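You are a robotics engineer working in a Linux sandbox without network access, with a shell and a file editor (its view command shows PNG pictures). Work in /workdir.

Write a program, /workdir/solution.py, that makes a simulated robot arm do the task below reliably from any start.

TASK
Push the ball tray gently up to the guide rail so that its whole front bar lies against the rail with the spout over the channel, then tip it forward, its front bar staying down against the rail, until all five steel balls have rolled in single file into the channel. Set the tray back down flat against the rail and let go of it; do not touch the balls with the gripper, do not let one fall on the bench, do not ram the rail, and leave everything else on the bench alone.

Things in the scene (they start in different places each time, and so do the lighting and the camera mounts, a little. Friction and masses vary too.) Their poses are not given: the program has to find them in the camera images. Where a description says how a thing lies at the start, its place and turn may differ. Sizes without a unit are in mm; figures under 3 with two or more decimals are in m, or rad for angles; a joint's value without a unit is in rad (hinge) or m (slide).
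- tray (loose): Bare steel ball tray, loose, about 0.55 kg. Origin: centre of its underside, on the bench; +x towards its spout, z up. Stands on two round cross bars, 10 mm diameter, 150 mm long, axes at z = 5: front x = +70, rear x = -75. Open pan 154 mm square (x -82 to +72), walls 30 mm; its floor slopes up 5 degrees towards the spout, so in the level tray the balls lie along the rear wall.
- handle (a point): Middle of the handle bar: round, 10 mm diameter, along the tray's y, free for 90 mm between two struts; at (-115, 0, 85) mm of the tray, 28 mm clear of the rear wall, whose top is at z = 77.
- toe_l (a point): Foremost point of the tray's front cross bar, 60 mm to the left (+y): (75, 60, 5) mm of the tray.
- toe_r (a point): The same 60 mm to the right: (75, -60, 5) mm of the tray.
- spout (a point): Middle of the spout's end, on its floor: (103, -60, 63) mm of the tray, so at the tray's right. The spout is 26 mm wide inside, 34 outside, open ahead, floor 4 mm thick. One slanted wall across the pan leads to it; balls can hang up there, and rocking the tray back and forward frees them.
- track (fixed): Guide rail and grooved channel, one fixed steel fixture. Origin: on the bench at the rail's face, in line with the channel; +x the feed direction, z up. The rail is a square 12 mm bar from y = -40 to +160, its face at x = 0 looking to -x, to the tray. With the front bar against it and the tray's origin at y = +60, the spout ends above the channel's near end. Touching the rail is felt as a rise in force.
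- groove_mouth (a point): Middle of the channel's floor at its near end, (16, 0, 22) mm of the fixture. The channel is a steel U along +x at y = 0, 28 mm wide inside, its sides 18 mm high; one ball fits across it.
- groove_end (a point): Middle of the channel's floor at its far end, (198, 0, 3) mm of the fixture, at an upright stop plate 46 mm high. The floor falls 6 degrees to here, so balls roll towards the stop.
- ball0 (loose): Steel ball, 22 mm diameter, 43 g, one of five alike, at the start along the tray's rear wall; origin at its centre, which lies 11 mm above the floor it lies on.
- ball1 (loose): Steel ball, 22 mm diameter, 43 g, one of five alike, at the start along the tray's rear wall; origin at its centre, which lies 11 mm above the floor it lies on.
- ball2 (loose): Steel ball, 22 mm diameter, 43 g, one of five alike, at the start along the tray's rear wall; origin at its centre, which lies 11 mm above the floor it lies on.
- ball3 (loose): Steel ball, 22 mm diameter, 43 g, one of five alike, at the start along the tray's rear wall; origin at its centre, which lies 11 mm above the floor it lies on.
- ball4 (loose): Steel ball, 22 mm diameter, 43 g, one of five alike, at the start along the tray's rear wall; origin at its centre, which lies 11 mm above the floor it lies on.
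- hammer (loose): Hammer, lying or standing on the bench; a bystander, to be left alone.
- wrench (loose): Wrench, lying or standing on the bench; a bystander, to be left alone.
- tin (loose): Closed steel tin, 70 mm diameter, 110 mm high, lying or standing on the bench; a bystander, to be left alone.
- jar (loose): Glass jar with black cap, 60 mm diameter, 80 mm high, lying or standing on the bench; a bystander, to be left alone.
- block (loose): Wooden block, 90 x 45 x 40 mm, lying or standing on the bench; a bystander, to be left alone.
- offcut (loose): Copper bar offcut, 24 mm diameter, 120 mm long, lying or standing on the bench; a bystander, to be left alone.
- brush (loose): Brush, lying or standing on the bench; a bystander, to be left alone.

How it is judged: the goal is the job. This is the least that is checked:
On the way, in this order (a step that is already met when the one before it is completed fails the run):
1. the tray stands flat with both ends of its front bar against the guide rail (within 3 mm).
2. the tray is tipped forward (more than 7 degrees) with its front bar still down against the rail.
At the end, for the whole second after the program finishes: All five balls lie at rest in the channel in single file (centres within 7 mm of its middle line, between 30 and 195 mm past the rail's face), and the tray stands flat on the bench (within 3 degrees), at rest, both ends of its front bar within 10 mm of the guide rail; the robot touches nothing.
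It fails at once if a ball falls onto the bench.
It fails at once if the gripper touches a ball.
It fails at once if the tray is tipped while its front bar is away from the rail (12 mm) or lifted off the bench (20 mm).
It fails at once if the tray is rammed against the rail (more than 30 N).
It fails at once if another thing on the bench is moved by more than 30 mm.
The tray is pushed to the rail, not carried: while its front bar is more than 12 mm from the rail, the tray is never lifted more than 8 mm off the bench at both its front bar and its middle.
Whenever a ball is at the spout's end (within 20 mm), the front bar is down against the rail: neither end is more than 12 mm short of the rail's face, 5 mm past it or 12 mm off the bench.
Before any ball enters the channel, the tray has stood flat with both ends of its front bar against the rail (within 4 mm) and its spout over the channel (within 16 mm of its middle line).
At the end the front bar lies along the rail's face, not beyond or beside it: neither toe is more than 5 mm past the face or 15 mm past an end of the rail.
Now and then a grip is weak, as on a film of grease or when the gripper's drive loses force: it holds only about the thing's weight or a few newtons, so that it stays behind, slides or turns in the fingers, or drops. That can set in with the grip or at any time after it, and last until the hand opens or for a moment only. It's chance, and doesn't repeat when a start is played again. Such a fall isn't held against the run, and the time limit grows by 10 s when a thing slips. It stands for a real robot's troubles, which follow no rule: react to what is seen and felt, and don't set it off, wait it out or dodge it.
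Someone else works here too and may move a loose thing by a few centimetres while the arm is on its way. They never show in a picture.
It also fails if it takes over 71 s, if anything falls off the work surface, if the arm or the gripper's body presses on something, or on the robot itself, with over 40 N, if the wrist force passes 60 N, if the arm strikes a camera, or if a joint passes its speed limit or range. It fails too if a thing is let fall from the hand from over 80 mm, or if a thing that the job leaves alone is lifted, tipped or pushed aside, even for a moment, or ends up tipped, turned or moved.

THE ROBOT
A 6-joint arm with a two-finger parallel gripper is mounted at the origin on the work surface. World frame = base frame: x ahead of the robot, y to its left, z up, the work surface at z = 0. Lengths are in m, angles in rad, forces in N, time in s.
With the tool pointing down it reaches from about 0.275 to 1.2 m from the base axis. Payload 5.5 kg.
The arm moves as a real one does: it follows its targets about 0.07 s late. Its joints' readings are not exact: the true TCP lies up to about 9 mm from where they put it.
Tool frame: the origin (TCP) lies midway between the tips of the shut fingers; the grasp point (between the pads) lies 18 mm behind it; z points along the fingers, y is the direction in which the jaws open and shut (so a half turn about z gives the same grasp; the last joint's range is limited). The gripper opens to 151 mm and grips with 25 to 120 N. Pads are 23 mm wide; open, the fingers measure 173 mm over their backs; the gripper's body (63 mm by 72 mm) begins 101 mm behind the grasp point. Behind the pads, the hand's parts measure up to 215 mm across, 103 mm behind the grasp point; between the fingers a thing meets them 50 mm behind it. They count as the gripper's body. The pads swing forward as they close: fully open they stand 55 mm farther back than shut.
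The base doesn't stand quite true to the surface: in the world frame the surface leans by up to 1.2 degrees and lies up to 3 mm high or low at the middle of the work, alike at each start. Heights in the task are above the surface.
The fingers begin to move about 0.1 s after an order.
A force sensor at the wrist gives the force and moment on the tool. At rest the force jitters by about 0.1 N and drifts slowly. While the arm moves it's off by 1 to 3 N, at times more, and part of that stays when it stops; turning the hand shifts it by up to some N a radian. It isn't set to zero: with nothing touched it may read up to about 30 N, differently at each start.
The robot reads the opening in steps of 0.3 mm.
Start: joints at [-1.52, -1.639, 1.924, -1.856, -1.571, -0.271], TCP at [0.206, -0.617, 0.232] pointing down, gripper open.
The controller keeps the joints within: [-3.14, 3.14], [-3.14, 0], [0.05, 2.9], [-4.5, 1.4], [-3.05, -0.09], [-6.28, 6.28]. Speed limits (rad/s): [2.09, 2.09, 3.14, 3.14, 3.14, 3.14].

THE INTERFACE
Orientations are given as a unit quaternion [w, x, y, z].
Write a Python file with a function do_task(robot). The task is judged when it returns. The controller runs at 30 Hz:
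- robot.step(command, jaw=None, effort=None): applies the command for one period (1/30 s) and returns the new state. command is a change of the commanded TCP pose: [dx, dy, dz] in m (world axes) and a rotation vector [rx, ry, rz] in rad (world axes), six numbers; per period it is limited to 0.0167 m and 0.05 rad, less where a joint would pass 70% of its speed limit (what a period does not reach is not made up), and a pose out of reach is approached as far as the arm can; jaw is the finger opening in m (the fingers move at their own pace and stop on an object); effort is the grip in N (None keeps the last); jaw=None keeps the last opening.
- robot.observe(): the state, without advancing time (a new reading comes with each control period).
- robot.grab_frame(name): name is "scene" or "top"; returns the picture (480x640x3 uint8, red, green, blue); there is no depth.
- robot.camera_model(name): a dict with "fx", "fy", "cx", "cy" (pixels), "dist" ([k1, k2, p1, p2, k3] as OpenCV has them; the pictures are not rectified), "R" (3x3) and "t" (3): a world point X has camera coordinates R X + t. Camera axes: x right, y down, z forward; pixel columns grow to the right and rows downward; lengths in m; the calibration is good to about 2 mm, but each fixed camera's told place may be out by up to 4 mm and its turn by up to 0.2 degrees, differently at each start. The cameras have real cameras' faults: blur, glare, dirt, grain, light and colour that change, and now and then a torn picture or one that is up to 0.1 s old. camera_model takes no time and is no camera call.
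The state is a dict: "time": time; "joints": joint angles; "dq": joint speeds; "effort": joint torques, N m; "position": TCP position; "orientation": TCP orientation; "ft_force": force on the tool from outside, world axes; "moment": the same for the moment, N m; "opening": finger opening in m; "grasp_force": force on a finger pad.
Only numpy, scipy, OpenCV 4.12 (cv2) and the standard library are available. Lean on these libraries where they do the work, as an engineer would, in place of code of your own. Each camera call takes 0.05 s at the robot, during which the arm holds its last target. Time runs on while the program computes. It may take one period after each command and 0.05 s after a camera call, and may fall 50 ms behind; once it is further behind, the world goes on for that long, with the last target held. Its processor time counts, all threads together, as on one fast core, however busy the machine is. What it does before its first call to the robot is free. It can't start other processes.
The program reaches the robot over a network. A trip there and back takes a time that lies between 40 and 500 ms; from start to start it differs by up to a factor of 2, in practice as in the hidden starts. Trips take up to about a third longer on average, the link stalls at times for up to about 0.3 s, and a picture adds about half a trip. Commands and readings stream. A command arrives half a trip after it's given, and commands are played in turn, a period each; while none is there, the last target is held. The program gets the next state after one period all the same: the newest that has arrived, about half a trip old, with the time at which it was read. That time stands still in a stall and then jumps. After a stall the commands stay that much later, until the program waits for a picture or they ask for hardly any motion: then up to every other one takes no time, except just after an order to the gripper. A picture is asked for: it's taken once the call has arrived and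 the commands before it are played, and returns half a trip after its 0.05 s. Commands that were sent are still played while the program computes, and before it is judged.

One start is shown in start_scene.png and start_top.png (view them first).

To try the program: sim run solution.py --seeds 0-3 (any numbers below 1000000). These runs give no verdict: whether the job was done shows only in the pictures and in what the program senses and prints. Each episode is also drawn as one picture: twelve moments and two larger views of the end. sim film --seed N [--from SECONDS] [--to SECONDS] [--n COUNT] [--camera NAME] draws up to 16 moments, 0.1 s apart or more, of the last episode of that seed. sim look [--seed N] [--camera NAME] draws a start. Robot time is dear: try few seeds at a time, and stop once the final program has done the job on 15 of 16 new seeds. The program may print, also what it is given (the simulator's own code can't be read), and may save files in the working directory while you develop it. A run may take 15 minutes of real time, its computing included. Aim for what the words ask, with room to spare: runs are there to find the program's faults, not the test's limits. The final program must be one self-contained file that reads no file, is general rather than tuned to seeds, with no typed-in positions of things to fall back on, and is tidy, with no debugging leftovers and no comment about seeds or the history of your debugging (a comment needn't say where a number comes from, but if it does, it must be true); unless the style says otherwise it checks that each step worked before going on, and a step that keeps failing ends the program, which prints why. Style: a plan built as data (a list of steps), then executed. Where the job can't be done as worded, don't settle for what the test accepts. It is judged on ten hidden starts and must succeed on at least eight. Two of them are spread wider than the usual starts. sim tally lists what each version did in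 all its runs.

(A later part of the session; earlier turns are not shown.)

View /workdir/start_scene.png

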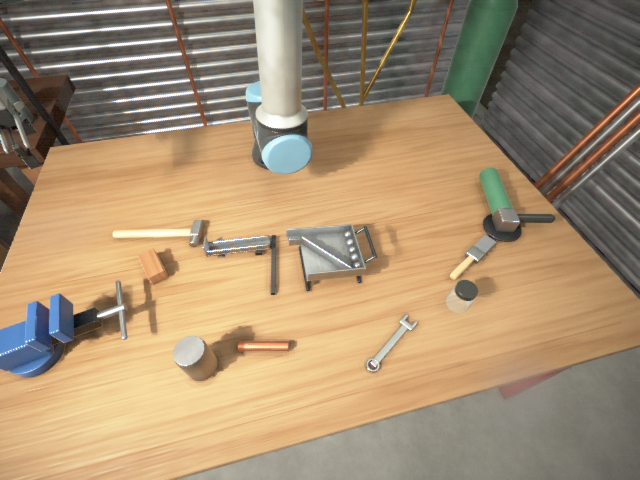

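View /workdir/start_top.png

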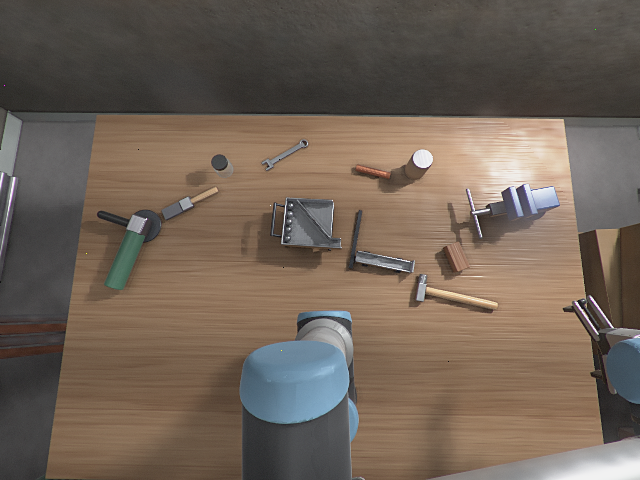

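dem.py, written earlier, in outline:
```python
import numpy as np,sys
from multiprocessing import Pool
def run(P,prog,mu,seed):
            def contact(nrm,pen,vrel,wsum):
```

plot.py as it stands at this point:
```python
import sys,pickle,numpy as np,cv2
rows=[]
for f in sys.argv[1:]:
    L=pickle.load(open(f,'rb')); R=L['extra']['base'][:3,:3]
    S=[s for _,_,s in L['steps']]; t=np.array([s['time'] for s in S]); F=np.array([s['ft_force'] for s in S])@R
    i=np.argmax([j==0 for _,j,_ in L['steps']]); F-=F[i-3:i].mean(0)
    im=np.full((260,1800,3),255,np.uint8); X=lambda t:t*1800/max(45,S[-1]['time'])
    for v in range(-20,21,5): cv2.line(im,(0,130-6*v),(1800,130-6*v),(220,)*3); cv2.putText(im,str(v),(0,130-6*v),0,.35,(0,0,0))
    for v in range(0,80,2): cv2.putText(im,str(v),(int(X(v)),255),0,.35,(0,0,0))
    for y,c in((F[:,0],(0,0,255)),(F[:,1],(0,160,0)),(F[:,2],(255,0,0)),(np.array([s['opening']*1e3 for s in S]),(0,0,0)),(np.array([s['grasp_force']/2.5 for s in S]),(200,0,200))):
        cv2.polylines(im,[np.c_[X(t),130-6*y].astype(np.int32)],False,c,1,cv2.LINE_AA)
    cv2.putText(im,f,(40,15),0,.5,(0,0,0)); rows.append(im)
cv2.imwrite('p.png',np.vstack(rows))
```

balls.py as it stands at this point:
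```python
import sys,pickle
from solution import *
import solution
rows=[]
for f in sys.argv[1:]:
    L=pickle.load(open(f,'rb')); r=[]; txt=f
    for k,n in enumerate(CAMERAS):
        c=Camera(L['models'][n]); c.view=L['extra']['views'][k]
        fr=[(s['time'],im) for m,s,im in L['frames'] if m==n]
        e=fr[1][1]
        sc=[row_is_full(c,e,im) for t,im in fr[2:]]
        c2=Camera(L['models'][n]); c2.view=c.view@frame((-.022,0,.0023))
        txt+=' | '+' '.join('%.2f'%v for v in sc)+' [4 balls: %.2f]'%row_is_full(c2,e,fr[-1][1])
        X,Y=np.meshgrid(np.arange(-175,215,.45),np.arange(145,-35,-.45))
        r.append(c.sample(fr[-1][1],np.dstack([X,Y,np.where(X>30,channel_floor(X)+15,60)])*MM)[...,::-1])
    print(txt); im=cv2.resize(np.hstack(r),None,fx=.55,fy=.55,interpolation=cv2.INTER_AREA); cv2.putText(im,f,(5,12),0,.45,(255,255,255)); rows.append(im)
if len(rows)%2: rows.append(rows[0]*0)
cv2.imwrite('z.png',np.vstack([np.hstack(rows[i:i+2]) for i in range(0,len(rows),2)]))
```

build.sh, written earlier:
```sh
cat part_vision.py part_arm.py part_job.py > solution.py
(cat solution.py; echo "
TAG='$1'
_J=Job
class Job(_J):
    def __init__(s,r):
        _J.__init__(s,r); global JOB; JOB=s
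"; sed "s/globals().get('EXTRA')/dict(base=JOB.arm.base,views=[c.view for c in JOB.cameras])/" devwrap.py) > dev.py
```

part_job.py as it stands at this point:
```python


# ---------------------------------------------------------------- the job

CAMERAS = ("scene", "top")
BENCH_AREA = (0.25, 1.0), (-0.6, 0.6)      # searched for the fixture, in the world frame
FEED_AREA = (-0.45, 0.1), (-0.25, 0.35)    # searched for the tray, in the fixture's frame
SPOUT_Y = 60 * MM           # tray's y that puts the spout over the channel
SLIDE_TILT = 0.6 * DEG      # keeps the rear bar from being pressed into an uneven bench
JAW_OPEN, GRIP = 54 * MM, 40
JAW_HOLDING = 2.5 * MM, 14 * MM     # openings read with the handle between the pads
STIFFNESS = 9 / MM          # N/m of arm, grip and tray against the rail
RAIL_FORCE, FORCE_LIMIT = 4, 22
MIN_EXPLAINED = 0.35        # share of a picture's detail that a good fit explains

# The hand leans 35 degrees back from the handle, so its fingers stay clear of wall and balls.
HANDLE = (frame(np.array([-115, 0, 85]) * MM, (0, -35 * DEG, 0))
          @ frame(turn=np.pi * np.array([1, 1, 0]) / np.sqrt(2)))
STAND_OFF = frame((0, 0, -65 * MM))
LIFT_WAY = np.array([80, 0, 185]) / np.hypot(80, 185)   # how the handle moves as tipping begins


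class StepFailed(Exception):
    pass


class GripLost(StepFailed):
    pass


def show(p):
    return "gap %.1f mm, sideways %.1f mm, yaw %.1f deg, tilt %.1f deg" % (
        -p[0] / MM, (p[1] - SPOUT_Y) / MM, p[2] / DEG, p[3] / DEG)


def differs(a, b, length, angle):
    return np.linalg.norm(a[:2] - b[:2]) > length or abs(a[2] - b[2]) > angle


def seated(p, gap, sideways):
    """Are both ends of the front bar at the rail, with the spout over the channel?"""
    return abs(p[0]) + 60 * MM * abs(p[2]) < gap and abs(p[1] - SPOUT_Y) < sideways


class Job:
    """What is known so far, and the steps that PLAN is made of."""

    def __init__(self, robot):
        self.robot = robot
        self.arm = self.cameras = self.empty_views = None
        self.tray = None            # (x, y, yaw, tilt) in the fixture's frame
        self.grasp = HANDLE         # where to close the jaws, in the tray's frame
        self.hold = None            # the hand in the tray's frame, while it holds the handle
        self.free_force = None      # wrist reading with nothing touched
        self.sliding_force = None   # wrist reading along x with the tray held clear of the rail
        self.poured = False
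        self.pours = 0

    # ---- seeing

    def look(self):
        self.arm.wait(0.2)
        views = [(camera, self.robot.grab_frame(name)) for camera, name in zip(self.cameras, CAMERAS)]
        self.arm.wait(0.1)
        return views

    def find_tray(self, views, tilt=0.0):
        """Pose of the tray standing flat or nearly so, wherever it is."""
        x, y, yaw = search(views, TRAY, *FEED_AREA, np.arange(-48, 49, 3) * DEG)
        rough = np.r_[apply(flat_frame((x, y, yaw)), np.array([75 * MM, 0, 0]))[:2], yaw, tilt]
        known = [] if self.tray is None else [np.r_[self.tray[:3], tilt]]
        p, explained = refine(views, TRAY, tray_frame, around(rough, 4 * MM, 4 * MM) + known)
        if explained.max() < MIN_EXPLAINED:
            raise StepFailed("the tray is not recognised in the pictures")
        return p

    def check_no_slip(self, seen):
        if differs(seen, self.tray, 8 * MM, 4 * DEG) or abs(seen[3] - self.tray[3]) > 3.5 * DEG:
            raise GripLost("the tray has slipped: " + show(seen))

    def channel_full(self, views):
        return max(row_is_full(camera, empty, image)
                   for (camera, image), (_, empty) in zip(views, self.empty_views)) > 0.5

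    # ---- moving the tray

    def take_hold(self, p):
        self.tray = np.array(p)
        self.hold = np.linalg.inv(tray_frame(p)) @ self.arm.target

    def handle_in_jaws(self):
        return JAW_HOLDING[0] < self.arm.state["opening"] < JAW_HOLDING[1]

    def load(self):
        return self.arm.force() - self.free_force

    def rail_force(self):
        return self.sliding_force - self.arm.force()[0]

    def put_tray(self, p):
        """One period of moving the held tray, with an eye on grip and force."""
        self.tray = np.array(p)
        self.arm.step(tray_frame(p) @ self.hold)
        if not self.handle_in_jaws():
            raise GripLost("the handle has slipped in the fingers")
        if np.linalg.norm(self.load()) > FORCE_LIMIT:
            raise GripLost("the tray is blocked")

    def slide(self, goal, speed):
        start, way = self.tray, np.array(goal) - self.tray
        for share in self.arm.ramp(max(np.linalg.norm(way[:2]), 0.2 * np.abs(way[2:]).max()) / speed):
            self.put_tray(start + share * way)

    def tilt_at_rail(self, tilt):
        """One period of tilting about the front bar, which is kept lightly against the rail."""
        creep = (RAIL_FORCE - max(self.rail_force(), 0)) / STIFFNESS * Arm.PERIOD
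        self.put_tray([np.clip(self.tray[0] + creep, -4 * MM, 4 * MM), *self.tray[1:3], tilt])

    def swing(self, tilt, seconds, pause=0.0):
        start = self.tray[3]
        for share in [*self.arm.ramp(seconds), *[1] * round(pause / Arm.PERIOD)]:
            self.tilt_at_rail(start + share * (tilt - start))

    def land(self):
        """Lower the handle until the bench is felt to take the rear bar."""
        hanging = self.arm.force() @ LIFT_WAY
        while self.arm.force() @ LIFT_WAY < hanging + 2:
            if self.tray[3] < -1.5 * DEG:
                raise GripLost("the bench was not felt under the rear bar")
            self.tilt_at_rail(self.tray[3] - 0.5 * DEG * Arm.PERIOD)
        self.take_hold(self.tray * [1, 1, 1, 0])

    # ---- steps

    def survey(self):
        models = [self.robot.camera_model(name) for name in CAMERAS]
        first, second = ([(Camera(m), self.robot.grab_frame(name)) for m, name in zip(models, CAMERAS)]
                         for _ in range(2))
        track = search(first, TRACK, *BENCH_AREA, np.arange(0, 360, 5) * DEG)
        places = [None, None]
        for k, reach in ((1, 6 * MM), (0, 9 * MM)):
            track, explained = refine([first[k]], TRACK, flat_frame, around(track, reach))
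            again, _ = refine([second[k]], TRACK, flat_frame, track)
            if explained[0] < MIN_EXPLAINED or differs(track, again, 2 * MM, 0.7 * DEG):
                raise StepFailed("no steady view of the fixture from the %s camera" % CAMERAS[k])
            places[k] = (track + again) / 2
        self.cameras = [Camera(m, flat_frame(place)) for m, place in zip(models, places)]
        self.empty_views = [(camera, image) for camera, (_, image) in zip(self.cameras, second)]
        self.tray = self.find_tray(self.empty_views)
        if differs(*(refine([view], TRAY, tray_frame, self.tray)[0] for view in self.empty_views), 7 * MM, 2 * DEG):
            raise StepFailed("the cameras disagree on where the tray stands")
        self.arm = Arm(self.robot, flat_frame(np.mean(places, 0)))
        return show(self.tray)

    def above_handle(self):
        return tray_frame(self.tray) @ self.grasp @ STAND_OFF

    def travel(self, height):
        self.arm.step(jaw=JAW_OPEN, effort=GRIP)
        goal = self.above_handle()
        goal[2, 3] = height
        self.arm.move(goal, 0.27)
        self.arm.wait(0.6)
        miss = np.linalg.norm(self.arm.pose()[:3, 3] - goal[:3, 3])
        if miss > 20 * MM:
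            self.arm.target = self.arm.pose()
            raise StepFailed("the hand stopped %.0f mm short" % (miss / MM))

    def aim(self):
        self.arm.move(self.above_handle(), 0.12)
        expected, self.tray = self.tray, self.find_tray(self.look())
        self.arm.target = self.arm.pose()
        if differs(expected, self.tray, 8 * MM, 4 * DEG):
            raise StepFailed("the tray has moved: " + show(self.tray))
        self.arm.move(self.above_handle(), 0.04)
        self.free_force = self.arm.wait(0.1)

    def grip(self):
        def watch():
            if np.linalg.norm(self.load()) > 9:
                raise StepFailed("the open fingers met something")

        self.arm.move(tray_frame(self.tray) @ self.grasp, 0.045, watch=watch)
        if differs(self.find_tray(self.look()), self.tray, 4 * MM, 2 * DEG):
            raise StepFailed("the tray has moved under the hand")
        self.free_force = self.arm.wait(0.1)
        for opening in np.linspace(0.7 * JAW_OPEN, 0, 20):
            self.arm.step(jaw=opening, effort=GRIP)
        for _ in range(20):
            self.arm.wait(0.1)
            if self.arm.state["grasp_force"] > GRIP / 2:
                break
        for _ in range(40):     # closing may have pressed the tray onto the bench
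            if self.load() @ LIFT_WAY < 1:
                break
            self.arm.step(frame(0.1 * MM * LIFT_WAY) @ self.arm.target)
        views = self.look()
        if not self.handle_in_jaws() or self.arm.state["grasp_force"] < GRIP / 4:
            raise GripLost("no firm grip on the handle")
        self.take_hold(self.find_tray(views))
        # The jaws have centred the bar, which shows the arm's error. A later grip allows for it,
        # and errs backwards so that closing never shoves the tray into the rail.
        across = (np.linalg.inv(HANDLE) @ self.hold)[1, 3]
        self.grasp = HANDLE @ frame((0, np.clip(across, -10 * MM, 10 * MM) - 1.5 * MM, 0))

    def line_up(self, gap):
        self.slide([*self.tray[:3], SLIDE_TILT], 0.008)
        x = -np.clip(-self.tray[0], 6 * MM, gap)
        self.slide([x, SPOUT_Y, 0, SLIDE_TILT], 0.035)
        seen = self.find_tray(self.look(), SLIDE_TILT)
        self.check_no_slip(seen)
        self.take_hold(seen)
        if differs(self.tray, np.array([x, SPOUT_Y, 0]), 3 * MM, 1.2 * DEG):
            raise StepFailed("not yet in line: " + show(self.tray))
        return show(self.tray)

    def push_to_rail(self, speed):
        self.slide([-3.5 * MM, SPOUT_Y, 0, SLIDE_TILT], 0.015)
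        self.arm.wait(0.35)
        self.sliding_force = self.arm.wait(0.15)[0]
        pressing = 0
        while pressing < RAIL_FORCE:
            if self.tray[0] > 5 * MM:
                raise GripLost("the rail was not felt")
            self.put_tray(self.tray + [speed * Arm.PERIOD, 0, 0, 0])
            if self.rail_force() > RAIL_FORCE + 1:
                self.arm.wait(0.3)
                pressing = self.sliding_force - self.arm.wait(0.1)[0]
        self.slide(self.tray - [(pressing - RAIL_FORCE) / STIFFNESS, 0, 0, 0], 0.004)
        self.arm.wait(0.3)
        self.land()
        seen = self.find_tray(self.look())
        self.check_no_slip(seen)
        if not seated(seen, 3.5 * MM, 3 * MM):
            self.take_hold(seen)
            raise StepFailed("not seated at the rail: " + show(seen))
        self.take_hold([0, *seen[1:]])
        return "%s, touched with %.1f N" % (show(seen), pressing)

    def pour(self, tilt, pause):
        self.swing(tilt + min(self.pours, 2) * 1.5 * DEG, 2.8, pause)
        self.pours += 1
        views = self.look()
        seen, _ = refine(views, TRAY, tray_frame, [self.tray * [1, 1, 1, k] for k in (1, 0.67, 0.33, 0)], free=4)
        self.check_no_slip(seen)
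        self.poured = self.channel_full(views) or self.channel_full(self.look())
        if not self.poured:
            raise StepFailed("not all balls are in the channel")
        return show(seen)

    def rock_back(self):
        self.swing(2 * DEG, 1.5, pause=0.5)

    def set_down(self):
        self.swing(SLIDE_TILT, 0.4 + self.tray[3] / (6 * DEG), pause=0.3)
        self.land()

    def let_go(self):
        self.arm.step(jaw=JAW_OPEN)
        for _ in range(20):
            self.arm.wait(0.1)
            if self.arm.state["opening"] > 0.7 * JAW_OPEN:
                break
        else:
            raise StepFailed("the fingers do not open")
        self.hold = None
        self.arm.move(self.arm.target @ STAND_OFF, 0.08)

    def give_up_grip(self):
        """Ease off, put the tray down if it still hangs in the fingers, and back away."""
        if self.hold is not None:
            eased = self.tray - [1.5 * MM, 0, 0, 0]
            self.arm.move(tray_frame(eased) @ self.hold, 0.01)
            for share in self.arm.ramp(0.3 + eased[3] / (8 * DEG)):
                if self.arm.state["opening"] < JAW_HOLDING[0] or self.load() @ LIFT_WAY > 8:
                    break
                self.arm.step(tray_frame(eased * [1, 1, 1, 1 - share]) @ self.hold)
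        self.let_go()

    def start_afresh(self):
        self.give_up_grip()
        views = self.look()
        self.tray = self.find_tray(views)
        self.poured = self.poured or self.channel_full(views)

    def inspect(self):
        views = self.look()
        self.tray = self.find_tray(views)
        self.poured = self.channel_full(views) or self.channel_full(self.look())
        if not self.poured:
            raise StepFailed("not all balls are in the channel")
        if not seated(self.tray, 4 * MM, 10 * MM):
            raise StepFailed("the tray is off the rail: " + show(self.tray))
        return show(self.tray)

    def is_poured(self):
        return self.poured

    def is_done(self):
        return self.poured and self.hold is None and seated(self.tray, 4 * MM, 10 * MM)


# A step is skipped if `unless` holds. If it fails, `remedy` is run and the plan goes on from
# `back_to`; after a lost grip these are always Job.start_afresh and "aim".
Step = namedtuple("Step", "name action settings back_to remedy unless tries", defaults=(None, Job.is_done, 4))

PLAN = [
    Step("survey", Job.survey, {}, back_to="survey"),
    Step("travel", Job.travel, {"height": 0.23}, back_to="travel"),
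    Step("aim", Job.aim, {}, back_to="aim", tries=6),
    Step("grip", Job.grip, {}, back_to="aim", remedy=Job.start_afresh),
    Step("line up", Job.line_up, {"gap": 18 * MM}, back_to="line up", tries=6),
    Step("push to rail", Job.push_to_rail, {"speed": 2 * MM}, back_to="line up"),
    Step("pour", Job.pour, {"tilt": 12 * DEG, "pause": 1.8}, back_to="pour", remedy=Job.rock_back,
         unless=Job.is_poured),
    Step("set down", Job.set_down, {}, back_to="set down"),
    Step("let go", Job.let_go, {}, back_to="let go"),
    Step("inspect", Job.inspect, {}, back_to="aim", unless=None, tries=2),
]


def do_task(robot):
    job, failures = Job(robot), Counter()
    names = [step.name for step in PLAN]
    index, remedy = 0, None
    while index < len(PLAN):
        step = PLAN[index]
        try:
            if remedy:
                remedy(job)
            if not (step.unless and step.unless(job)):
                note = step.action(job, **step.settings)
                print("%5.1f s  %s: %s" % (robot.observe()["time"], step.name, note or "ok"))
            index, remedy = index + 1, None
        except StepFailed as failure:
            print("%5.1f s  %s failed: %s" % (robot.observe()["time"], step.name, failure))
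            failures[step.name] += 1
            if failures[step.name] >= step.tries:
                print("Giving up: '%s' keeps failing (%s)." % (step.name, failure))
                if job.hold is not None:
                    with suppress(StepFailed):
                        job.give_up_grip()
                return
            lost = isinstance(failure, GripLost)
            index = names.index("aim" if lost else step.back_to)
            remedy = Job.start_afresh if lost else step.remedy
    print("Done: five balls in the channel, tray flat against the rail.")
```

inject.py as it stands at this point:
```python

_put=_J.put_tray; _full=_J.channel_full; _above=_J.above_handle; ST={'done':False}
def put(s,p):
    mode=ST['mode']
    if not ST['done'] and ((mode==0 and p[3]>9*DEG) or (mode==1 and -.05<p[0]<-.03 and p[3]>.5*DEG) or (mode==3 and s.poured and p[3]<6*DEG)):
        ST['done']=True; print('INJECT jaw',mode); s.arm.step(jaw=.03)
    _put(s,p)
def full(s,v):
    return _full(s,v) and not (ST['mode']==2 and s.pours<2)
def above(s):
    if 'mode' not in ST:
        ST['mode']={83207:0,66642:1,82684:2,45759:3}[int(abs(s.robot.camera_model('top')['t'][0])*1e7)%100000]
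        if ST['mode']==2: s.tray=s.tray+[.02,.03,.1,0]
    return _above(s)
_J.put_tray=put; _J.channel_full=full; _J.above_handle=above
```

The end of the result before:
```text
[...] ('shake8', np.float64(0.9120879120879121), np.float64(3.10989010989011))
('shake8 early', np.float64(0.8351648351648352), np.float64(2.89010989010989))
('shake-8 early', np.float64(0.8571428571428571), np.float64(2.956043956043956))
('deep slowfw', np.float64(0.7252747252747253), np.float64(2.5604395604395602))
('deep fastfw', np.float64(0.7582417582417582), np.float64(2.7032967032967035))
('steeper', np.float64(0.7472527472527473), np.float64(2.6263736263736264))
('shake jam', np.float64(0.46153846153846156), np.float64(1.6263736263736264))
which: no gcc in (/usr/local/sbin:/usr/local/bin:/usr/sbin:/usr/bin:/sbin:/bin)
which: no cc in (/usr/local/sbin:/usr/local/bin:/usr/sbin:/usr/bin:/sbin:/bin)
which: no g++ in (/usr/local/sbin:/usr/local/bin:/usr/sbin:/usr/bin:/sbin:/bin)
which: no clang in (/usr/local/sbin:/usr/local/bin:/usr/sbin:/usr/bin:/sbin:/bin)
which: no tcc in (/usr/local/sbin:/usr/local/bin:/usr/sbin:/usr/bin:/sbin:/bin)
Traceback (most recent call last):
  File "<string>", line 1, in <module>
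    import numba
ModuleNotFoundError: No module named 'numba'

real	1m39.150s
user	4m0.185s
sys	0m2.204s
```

```bash
cd /workdir; cat > dem2.py <<'E'
from dem import *
if __name__=='__main__':
    P,mu=np.load('jam.npy'),np.load('mu.npy')
    fw=[(.6,.9,0,0),(13,2.4,0,0),(13,1.6,0,0)];b=[(12,),(.6,1.7,0,0),(.6,.4,0,0)]
    progs={'none':b+fw}
    for amp,T,c in((.008,1,2),(-.008,1,2),(.008,.8,2),(.010,1,2),(.008,1.2,3),(.006,1,3),(.010,.5,1),(-.010,.5,1),(-.008,.8,2),(.012,1,2),(.008,.4,1)): progs[amp,T,c]=b+[(.6,T,amp,c)]+fw
    with Pool(4) as p:
        for x in p.map(job,progs.items()): print(x)
E
OMP_NUM_THREADS=1 python3 dem2.py
```

```text
('none', np.float64(0.7362637362637363), np.float64(2.6263736263736264))
((0.008, 1, 2), np.float64(0.9230769230769231), np.float64(3.1538461538461537))
((-0.008, 1, 2), np.float64(0.9230769230769231), np.float64(3.142857142857143))
((0.008, 0.8, 2), np.float64(0.9340659340659341), np.float64(3.1868131868131866))
((0.01, 1, 2), np.float64(0.978021978021978), np.float64(3.3736263736263736))
((0.008, 1.2, 3), np.float64(0.989010989010989), np.float64(3.3846153846153846))
((0.006, 1, 3), np.float64(0.9230769230769231), np.float64(3.142857142857143))
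((0.01, 0.5, 1), np.float64(0.8461538461538461), np.float64(2.868131868131868))
((-0.01, 0.5, 1), np.float64(0.8681318681318682), np.float64(3.021978021978022))
((-0.008, 0.8, 2), np.float64(0.8791208791208791), np.float64(3.0549450549450547))
((0.012, 1, 2), np.float64(0.967032967032967), np.float64(3.3076923076923075))
((0.008, 0.4, 1), np.float64(0.8131868131868132), np.float64(2.758241758241758))
```

```bash
cd /workdir; python3 - <<'E'
s=open('part_job.py').read()
def rep(a,b):
    global s
    assert s.count(a)==1,a
    s=s.replace(a,b)
rep('''        self.swing(tilt + min(self.pours, 2) * 1.5 * DEG, 2.8, pause)
        self.pours += 1
''','''        self.pours += 1
        self.swing(tilt + min(self.pours - 1, 2) * DEG, 2.6, pause)
''')
rep('''    def rock_back(self):
        self.swing(2 * DEG, 1.5, pause=0.5)

''','')
rep('''    def pour(self''','''    def rock_back(self, stroke, strokes):
        """Let the balls run back, then spread them out by sliding to and fro along the rail:
        left in a bunch, they would wedge at the spout in the same way again."""
        self.lower()
        start = self.tray
        for phase in np.linspace(0, 2 * np.pi * strokes, 14 * strokes):
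            self.put_tray(start + [0, stroke * (1 - np.cos(phase)) / 2, 0, 0])
        seen = self.find_tray(self.look(), SLIDE_TILT)
        self.check_no_slip(seen)
        if not seated(seen, 4 * MM, 5 * MM):
            raise GripLost("the tray has shifted in the fingers: " + show(seen))
        self.take_hold([0, *seen[1:]])
        self.slide([0, SPOUT_Y, *seen[2:]], 0.008)
        return show(seen)

    def pour(self''')
rep('''        self.swing(SLIDE_TILT, 0.4 + self.tray[3] / (6 * DEG), pause=0.3)
''','''        self.lower()
''')
rep('''    def land(self):''','''    def lower(self):
        self.swing(SLIDE_TILT, 0.3 + self.tray[3] / (7 * DEG), pause=0.4)

    def land(self):''')
rep('''/ STIFFNESS * Arm.PERIOD
''','''/ STIFFNESS * Arm.PERIOD
        creep += FOLLOW_UP * (tilt - self.tray[3])
''')
rep("RAIL_FORCE, FORCE","FOLLOW_UP = 4 * MM          # extra push per radian of tilt, or the bar eases off the rail\nRAIL_FORCE, FORCE")
rep('''    Step("pour", Job.pour, {"tilt": 12 * DEG, "pause": 1.8}, back_to="pour", remedy=Job.rock_back,
         unless=Job.is_poured),
''','''    Step("rock back", Job.rock_back, {"stroke": 10 * MM, "strokes": 3}, back_to="rock back",
         unless=Job.needs_no_rocking),
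    Step("pour", Job.pour, {"tilt": 12 * DEG, "pause": 1.8}, back_to="rock back", unless=Job.is_poured),
''')
rep('''    def is_poured(self):''','''    # ---- reasons to skip a step

    def needs_no_rocking(self):
        return self.poured or self.pours == 0

    def is_poured(self):''')
open('part_job.py','w').write(s)
E
cat > inject.py <<'E'

_put=_J.put_tray; _pour=_J.pour; ST={'done':False}
def mode(s): return {83207:0}.get(int(abs(s.robot.camera_model('top')['t'][0])*1e7)%100000,1)
def put(s,p):
    if not ST['done'] and mode(s)==0 and p[3]>9*DEG:
        ST['done']=True; print('INJECT jaw'); s.arm.step(jaw=.03)
    _put(s,p)
def pour(s,**k):
    if mode(s)==1 and s.pours==0:
        print('INJECT bunch'); s.swing(9*DEG,1.,.42); s.swing(1*DEG,.7,1.3)
    return _pour(s,**k)
_J.put_tray=put
PLAN[7]=PLAN[7]._replace(action=pour)
E
sh build.sh e; cat inject.py >> dev.py; sim run dev.py --seeds 1-4 | grep -v -E "drawn|: ok"; python3 plot.py logs/e_*; python3 balls.py logs/e_*
```

View /workdir/p.png

```text
seed 1: ran (72.06 s, 4.28 s of it while the program computed)
  peaks (forces smoothed over 0.04 s; joint_speed as a share of its limit): {'wrist_N': 15.59, 'joint_speed': 0.54}
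  printed:
      2.0 s  survey: gap 63.5 mm, sideways 5.7 mm, yaw -5.0 deg, tilt 0.0 deg
     15.8 s  line up: gap 17.8 mm, sideways -0.3 mm, yaw -0.2 deg, tilt 0.6 deg
     24.1 s  push to rail: gap -1.1 mm, sideways 0.9 mm, yaw -0.0 deg, tilt 0.0 deg, touched with 9.2 N
    INJECT jaw
     26.1 s  pour failed: the handle has slipped in the fingers
     37.7 s  line up: gap 5.9 mm, sideways -0.2 mm, yaw -0.0 deg, tilt 0.6 deg
     44.1 s  push to rail: gap -0.6 mm, sideways -0.2 mm, yaw -0.2 deg, tilt 0.0 deg, touched with 9.0 N
     47.4 s  rock back: gap -1.3 mm, sideways 0.6 mm, yaw 0.1 deg, tilt 0.6 deg
     53.7 s  pour failed: not all balls are in the channel
     58.8 s  rock back: gap -1.5 mm, sideways 0.3 mm, yaw 0.2 deg, tilt 0.6 deg
     64.2 s  pour: gap 0.1 mm, sideways 0.8 mm, yaw -0.2 deg, tilt 14.5 deg
     70.7 s  inspect: gap -0.6 mm, sideways 0.1 mm, yaw 0.2 deg, tilt 0.0 deg
    Done: five balls in the channel, tray flat against the rail.
    log logs/e_83207.pkl
seed 2: stopped at 71.00 s: out of time (71.0 s, 4.95 s of it while the program computed)
  peaks (forces smoothed over 0.04 s; joint_speed as a share of its limit): {'wrist_N': 24.0, 'joint_speed': 0.66}
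  printed:
      1.9 s  survey: gap 97.4 mm, sideways -20.6 mm, yaw -2.7 deg, tilt 0.0 deg
     17.5 s  line up: gap 17.0 mm, sideways -0.5 mm, yaw -0.3 deg, tilt 0.6 deg
     25.0 s  push to rail: gap 0.9 mm, sideways 0.5 mm, yaw 0.0 deg, tilt 0.0 deg, touched with 7.4 N
    INJECT bunch
     34.6 s  pour failed: not all balls are in the channel
     37.3 s  rock back failed: the tray is blocked
     47.5 s  line up: gap 5.4 mm, sideways -0.1 mm, yaw 0.1 deg, tilt 0.6 deg
     53.0 s  push to rail: gap 1.1 mm, sideways -1.3 mm, yaw -0.3 deg, tilt 0.0 deg, touched with 8.0 N
     54.1 s  rock back failed: the tray is blocked
     64.1 s  line up: gap 5.8 mm, sideways 0.3 mm, yaw 0.2 deg, tilt 0.6 deg
     69.7 s  push to rail: gap 1.0 mm, sideways -0.9 mm, yaw -0.2 deg, tilt 0.0 deg, touched with 8.0 N
seed 3: stopped at 71.00 s: out of time (71.0 s, 4.32 s of it while the program computed)
  peaks (forces smoothed over 0.04 s; joint_speed as a share of its limit): {'wrist_N': 21.79, 'joint_speed': 0.57}
  printed:
      2.5 s  survey: gap 95.2 mm, sideways -15.2 mm, yaw -7.8 deg, tilt 0.0 deg
     17.9 s  line up: gap 17.0 mm, sideways -1.2 mm, yaw -0.3 deg, tilt 0.6 deg
     26.8 s  push to rail: gap -0.7 mm, sideways 0.1 mm, yaw -0.0 deg, tilt 0.0 deg, touched with 11.4 N
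    INJECT bunch
     36.9 s  pour failed: not all balls are in the channel
     39.8 s  rock back failed: the tray is blocked
     51.8 s  line up: gap 5.7 mm, sideways -0.9 mm, yaw -0.3 deg, tilt 0.6 deg
     58.9 s  push to rail: gap -0.8 mm, sideways -0.5 mm, yaw -0.1 deg, tilt 0.0 deg, touched with 11.1 N
     62.4 s  rock back: gap -0.6 mm, sideways 0.6 mm, yaw 0.1 deg, tilt 0.6 deg
     68.0 s  pour: gap -0.3 mm, sideways -1.0 mm, yaw -0.1 deg, tilt 13.8 deg
seed 4: ran (42.98 s, 2.57 s of it while the program computed)
  peaks (forces smoothed over 0.04 s; joint_speed as a share of its limit): {'wrist_N': 9.82, 'joint_speed': 0.58}
  printed:
      2.4 s  survey: gap 67.8 mm, sideways -17.9 mm, yaw -7.6 deg, tilt 0.0 deg
     17.8 s  line up: gap 17.9 mm, sideways -0.7 mm, yaw -0.2 deg, tilt 0.6 deg
     26.1 s  push to rail: gap 0.2 mm, sideways 0.9 mm, yaw -0.0 deg, tilt 0.0 deg, touched with 9.4 N
    INJECT bunch
     35.2 s  pour: gap -1.4 mm, sideways 0.2 mm, yaw -0.1 deg, tilt 11.1 deg
     41.5 s  inspect: gap 0.4 mm, sideways 1.1 mm, yaw -0.1 deg, tilt 0.0 deg
    Done: five balls in the channel, tray flat against the rail.
    log logs/e_45759.pkl
4 run
logs/e_45759.pkl | 0.00 0.00 -0.00 -0.00 -0.00 0.83 0.83 [4 balls: -0.16] | 0.00 -0.00 -0.00 -0.00 0.00 0.86 0.84 [4 balls: -0.15]
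logs/e_83207.pkl | -0.00 -0.00 0.00 0.00 -0.00 0.00 -0.00 0.00 -0.00 -0.00 -0.00 -0.00 -0.00 -0.00 0.00 0.85 0.86 [4 balls: 0.18] | 0.00 -0.00 -0.00 -0.00 -0.00 -0.00 -0.00 0.00 -0.01 -0.00 0.01 -0.00 -0.00 -0.01 -0.01 0.83 0.85 [4 balls: 0.04]
```

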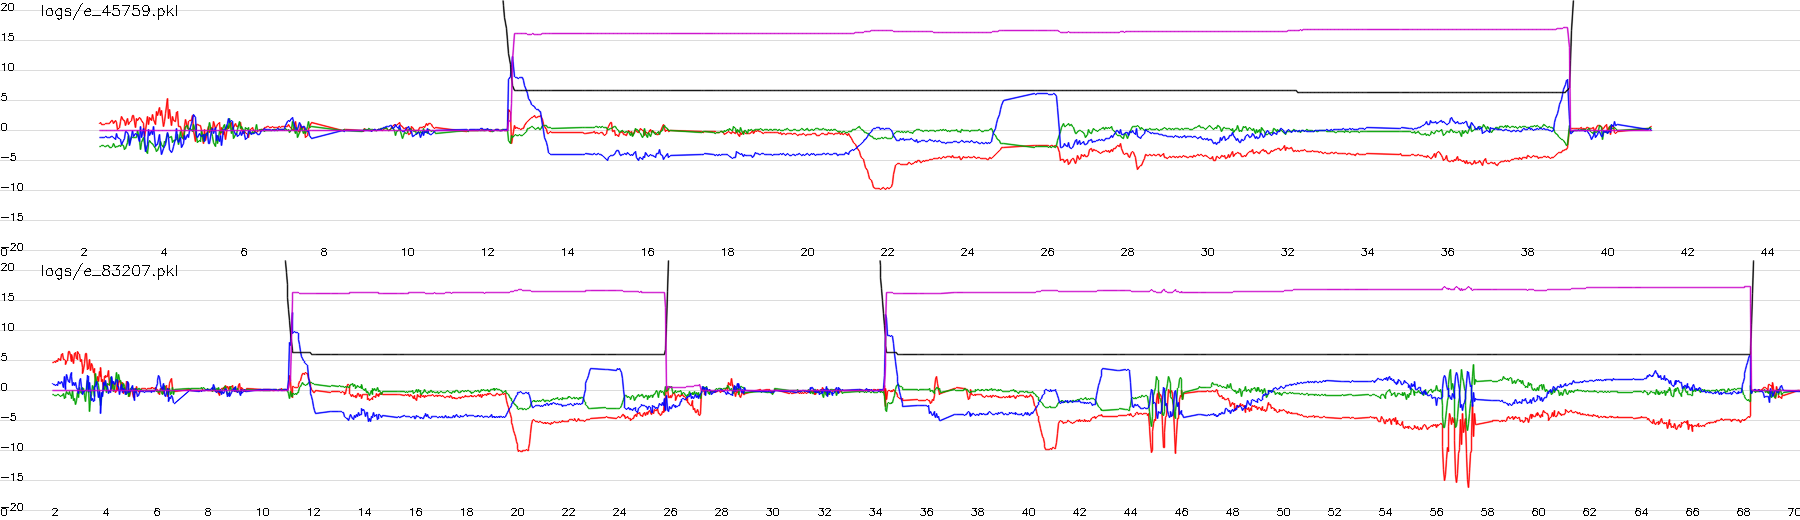

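```bash
cd /workdir; python3 - <<'E'
s=open('part_job.py').read()
def rep(a,b):
    global s
    assert s.count(a)==1,a
    s=s.replace(a,b)
i=s.index("    def rock_back("); j=s.index("    def pour(")
s=s[:i]+'''    def rock_back(self, gap, stroke, strokes):
        """Let the balls run back, then spread them out by sliding the level tray to and fro just
        clear of the rail: left in a bunch, they would wedge at the spout in the same way again."""
        self.lower()
        self.take_hold([0, *self.tray[1:]])
        self.slide(self.tray - [gap, 0, 0, 0], 0.015)
        start = self.tray
        for phase in np.linspace(0, 2 * np.pi * strokes, 14 * strokes):
            self.put_tray(start + [0, stroke * (1 - np.cos(phase)) / 2, 0, 0])
        views = self.look()
        seen = self.find_tray(views, SLIDE_TILT)
        self.poured = self.channel_full(views)
        self.check_no_slip(seen)
        if abs(seen[0] + gap) > 3 * MM:
            raise GripLost("the tray has shifted in the fingers: " + show(seen))
        self.take_hold([-gap, *seen[1:]])
        self.slide([-0.7 * MM, SPOUT_Y, 0, SLIDE_TILT], 0.006)
        return show(seen)

'''+s[j:]
rep('''        self.poured = self.channel_full(views) or self.channel_full(self.look())
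        if not self.poured:
            raise StepFailed("not all balls are in the channel")
        return show(seen)''','''        self.poured = self.channel_full(views)
        if not self.poured:
            raise StepFailed("not all balls are in the channel")
        return show(seen)''')
rep('''{"stroke": 10 * MM, "strokes": 3}, back_to="rock back",
         unless''','''{"gap": 4 * MM, "stroke": 10 * MM, "strokes": 3},
         back_to="rock back", unless''')
open('part_job.py','w').write(s)
E
sh build.sh f; cat inject.py >> dev.py; sim run dev.py --seeds 2,3,5,6 | grep -v -E "drawn|: ok"; python3 plot.py logs/f_*; python3 balls.py logs/f_*
```

View /workdir/p.png

```text
seed 2: ran (51.15 s, 3.07 s of it while the program computed)
  peaks (forces smoothed over 0.04 s; joint_speed as a share of its limit): {'wrist_N': 10.6, 'joint_speed': 0.66}
  printed:
      1.3 s  survey: gap 97.4 mm, sideways -20.6 mm, yaw -2.7 deg, tilt 0.0 deg
     16.9 s  line up failed: not yet in line: gap 14.4 mm, sideways -1.3 mm, yaw -0.6 deg, tilt 0.6 deg
     18.2 s  line up: gap 14.1 mm, sideways -1.0 mm, yaw -0.3 deg, tilt 0.6 deg
     23.6 s  push to rail: gap 1.5 mm, sideways 1.3 mm, yaw 0.4 deg, tilt 0.0 deg, touched with 6.9 N
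    INJECT bunch
     32.5 s  pour failed: not all balls are in the channel
     38.2 s  rock back: gap 4.2 mm, sideways 2.0 mm, yaw 0.6 deg, tilt 0.6 deg
     43.7 s  pour: gap 1.8 mm, sideways -0.8 mm, yaw -0.2 deg, tilt 13.8 deg
     49.8 s  inspect: gap 0.9 mm, sideways -0.3 mm, yaw 0.0 deg, tilt 0.0 deg
    Done: five balls in the channel, tray flat against the rail.
    log logs/f_66642.pkl
seed 3: ran (43.48 s, 2.46 s of it while the program computed)
  peaks (forces smoothed over 0.04 s; joint_speed as a share of its limit): {'wrist_N': 12.61, 'joint_speed': 0.57}
  printed:
      2.2 s  survey: gap 95.2 mm, sideways -15.2 mm, yaw -7.8 deg, tilt 0.0 deg
     17.6 s  line up: gap 17.0 mm, sideways -1.3 mm, yaw -0.3 deg, tilt 0.6 deg
     26.5 s  push to rail: gap -0.8 mm, sideways 0.1 mm, yaw 0.0 deg, tilt 0.0 deg, touched with 11.3 N
    INJECT bunch
     35.6 s  pour: gap -0.4 mm, sideways -0.3 mm, yaw 0.0 deg, tilt 12.4 deg
     42.0 s  inspect: gap -0.5 mm, sideways 0.2 mm, yaw 0.0 deg, tilt 0.0 deg
    Done: five balls in the channel, tray flat against the rail.
    log logs/f_82684.pkl
seed 5: ran (53.25 s, 2.78 s of it while the program computed)
  peaks (forces smoothed over 0.04 s; joint_speed as a share of its limit): {'wrist_N': 11.2, 'joint_speed': 0.65}
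  printed:
      1.8 s  survey: gap 89.2 mm, sideways 15.1 mm, yaw 4.2 deg, tilt 0.0 deg
     17.3 s  line up: gap 17.7 mm, sideways -1.0 mm, yaw -0.3 deg, tilt 0.6 deg
     25.0 s  push to rail: gap 0.7 mm, sideways -0.2 mm, yaw -0.2 deg, tilt 0.0 deg, touched with 9.5 N
    INJECT bunch
     34.1 s  pour failed: not all balls are in the channel
     39.8 s  rock back: gap 3.9 mm, sideways -0.2 mm, yaw -0.2 deg, tilt 0.6 deg
     45.3 s  pour: gap -1.2 mm, sideways -0.6 mm, yaw -0.2 deg, tilt 13.0 deg
     51.8 s  inspect: gap 0.7 mm, sideways -0.2 mm, yaw -0.1 deg, tilt 0.0 deg
    Done: five balls in the channel, tray flat against the rail.
    log logs/f_77282.pkl
seed 6: ran (50.33 s, 2.41 s of it while the program computed)
  peaks (forces smoothed over 0.04 s; joint_speed as a share of its limit): {'wrist_N': 9.99, 'joint_speed': 0.66}
  printed:
      1.6 s  survey: gap 88.2 mm, sideways -39.1 mm, yaw -7.8 deg, tilt 0.0 deg
     12.6 s  grip failed: no firm grip on the handle
     25.5 s  line up: gap 17.1 mm, sideways -0.6 mm, yaw -0.4 deg, tilt 0.6 deg
     34.0 s  push to rail: gap -0.2 mm, sideways 0.5 mm, yaw -0.3 deg, tilt 0.0 deg, touched with 8.2 N
    INJECT bunch
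     42.8 s  pour: gap -0.7 mm, sideways -0.2 mm, yaw -0.2 deg, tilt 11.8 deg
     48.9 s  inspect: gap -0.2 mm, sideways -0.0 mm, yaw -0.4 deg, tilt 0.0 deg
    Done: five balls in the channel, tray flat against the rail.
    log logs/f_03102.pkl
4 run
logs/f_03102.pkl | -0.05 -0.02 0.00 -0.03 -0.01 0.00 -0.02 -0.07 0.05 0.83 0.86 [4 balls: -0.21] | -0.02 -0.05 0.05 -0.02 -0.02 -0.03 0.05 0.02 -0.06 0.86 0.89 [4 balls: 0.02]
logs/f_66642.pkl | -0.00 -0.00 -0.00 -0.00 -0.00 -0.00 -0.20 -0.19 0.79 0.72 [4 balls: -0.51] | 0.02 0.17 -0.13 0.00 -0.15 -0.09 -0.06 -0.07 0.78 0.82 [4 balls: -0.60]
logs/f_77282.pkl | -0.20 -0.45 -0.30 -0.47 -0.16 -0.35 -0.17 0.75 0.72 [4 balls: -0.16] | -0.01 -0.01 0.00 -0.00 0.00 -0.19 -0.21 0.88 0.88 [4 balls: -0.00]
logs/f_82684.pkl | -0.00 -0.00 -0.00 -0.00 0.00 0.80 0.80 [4 balls: -0.56] | -0.00 -0.00 -0.00 -0.01 -0.01 0.80 0.86 [4 balls: -0.82]
```

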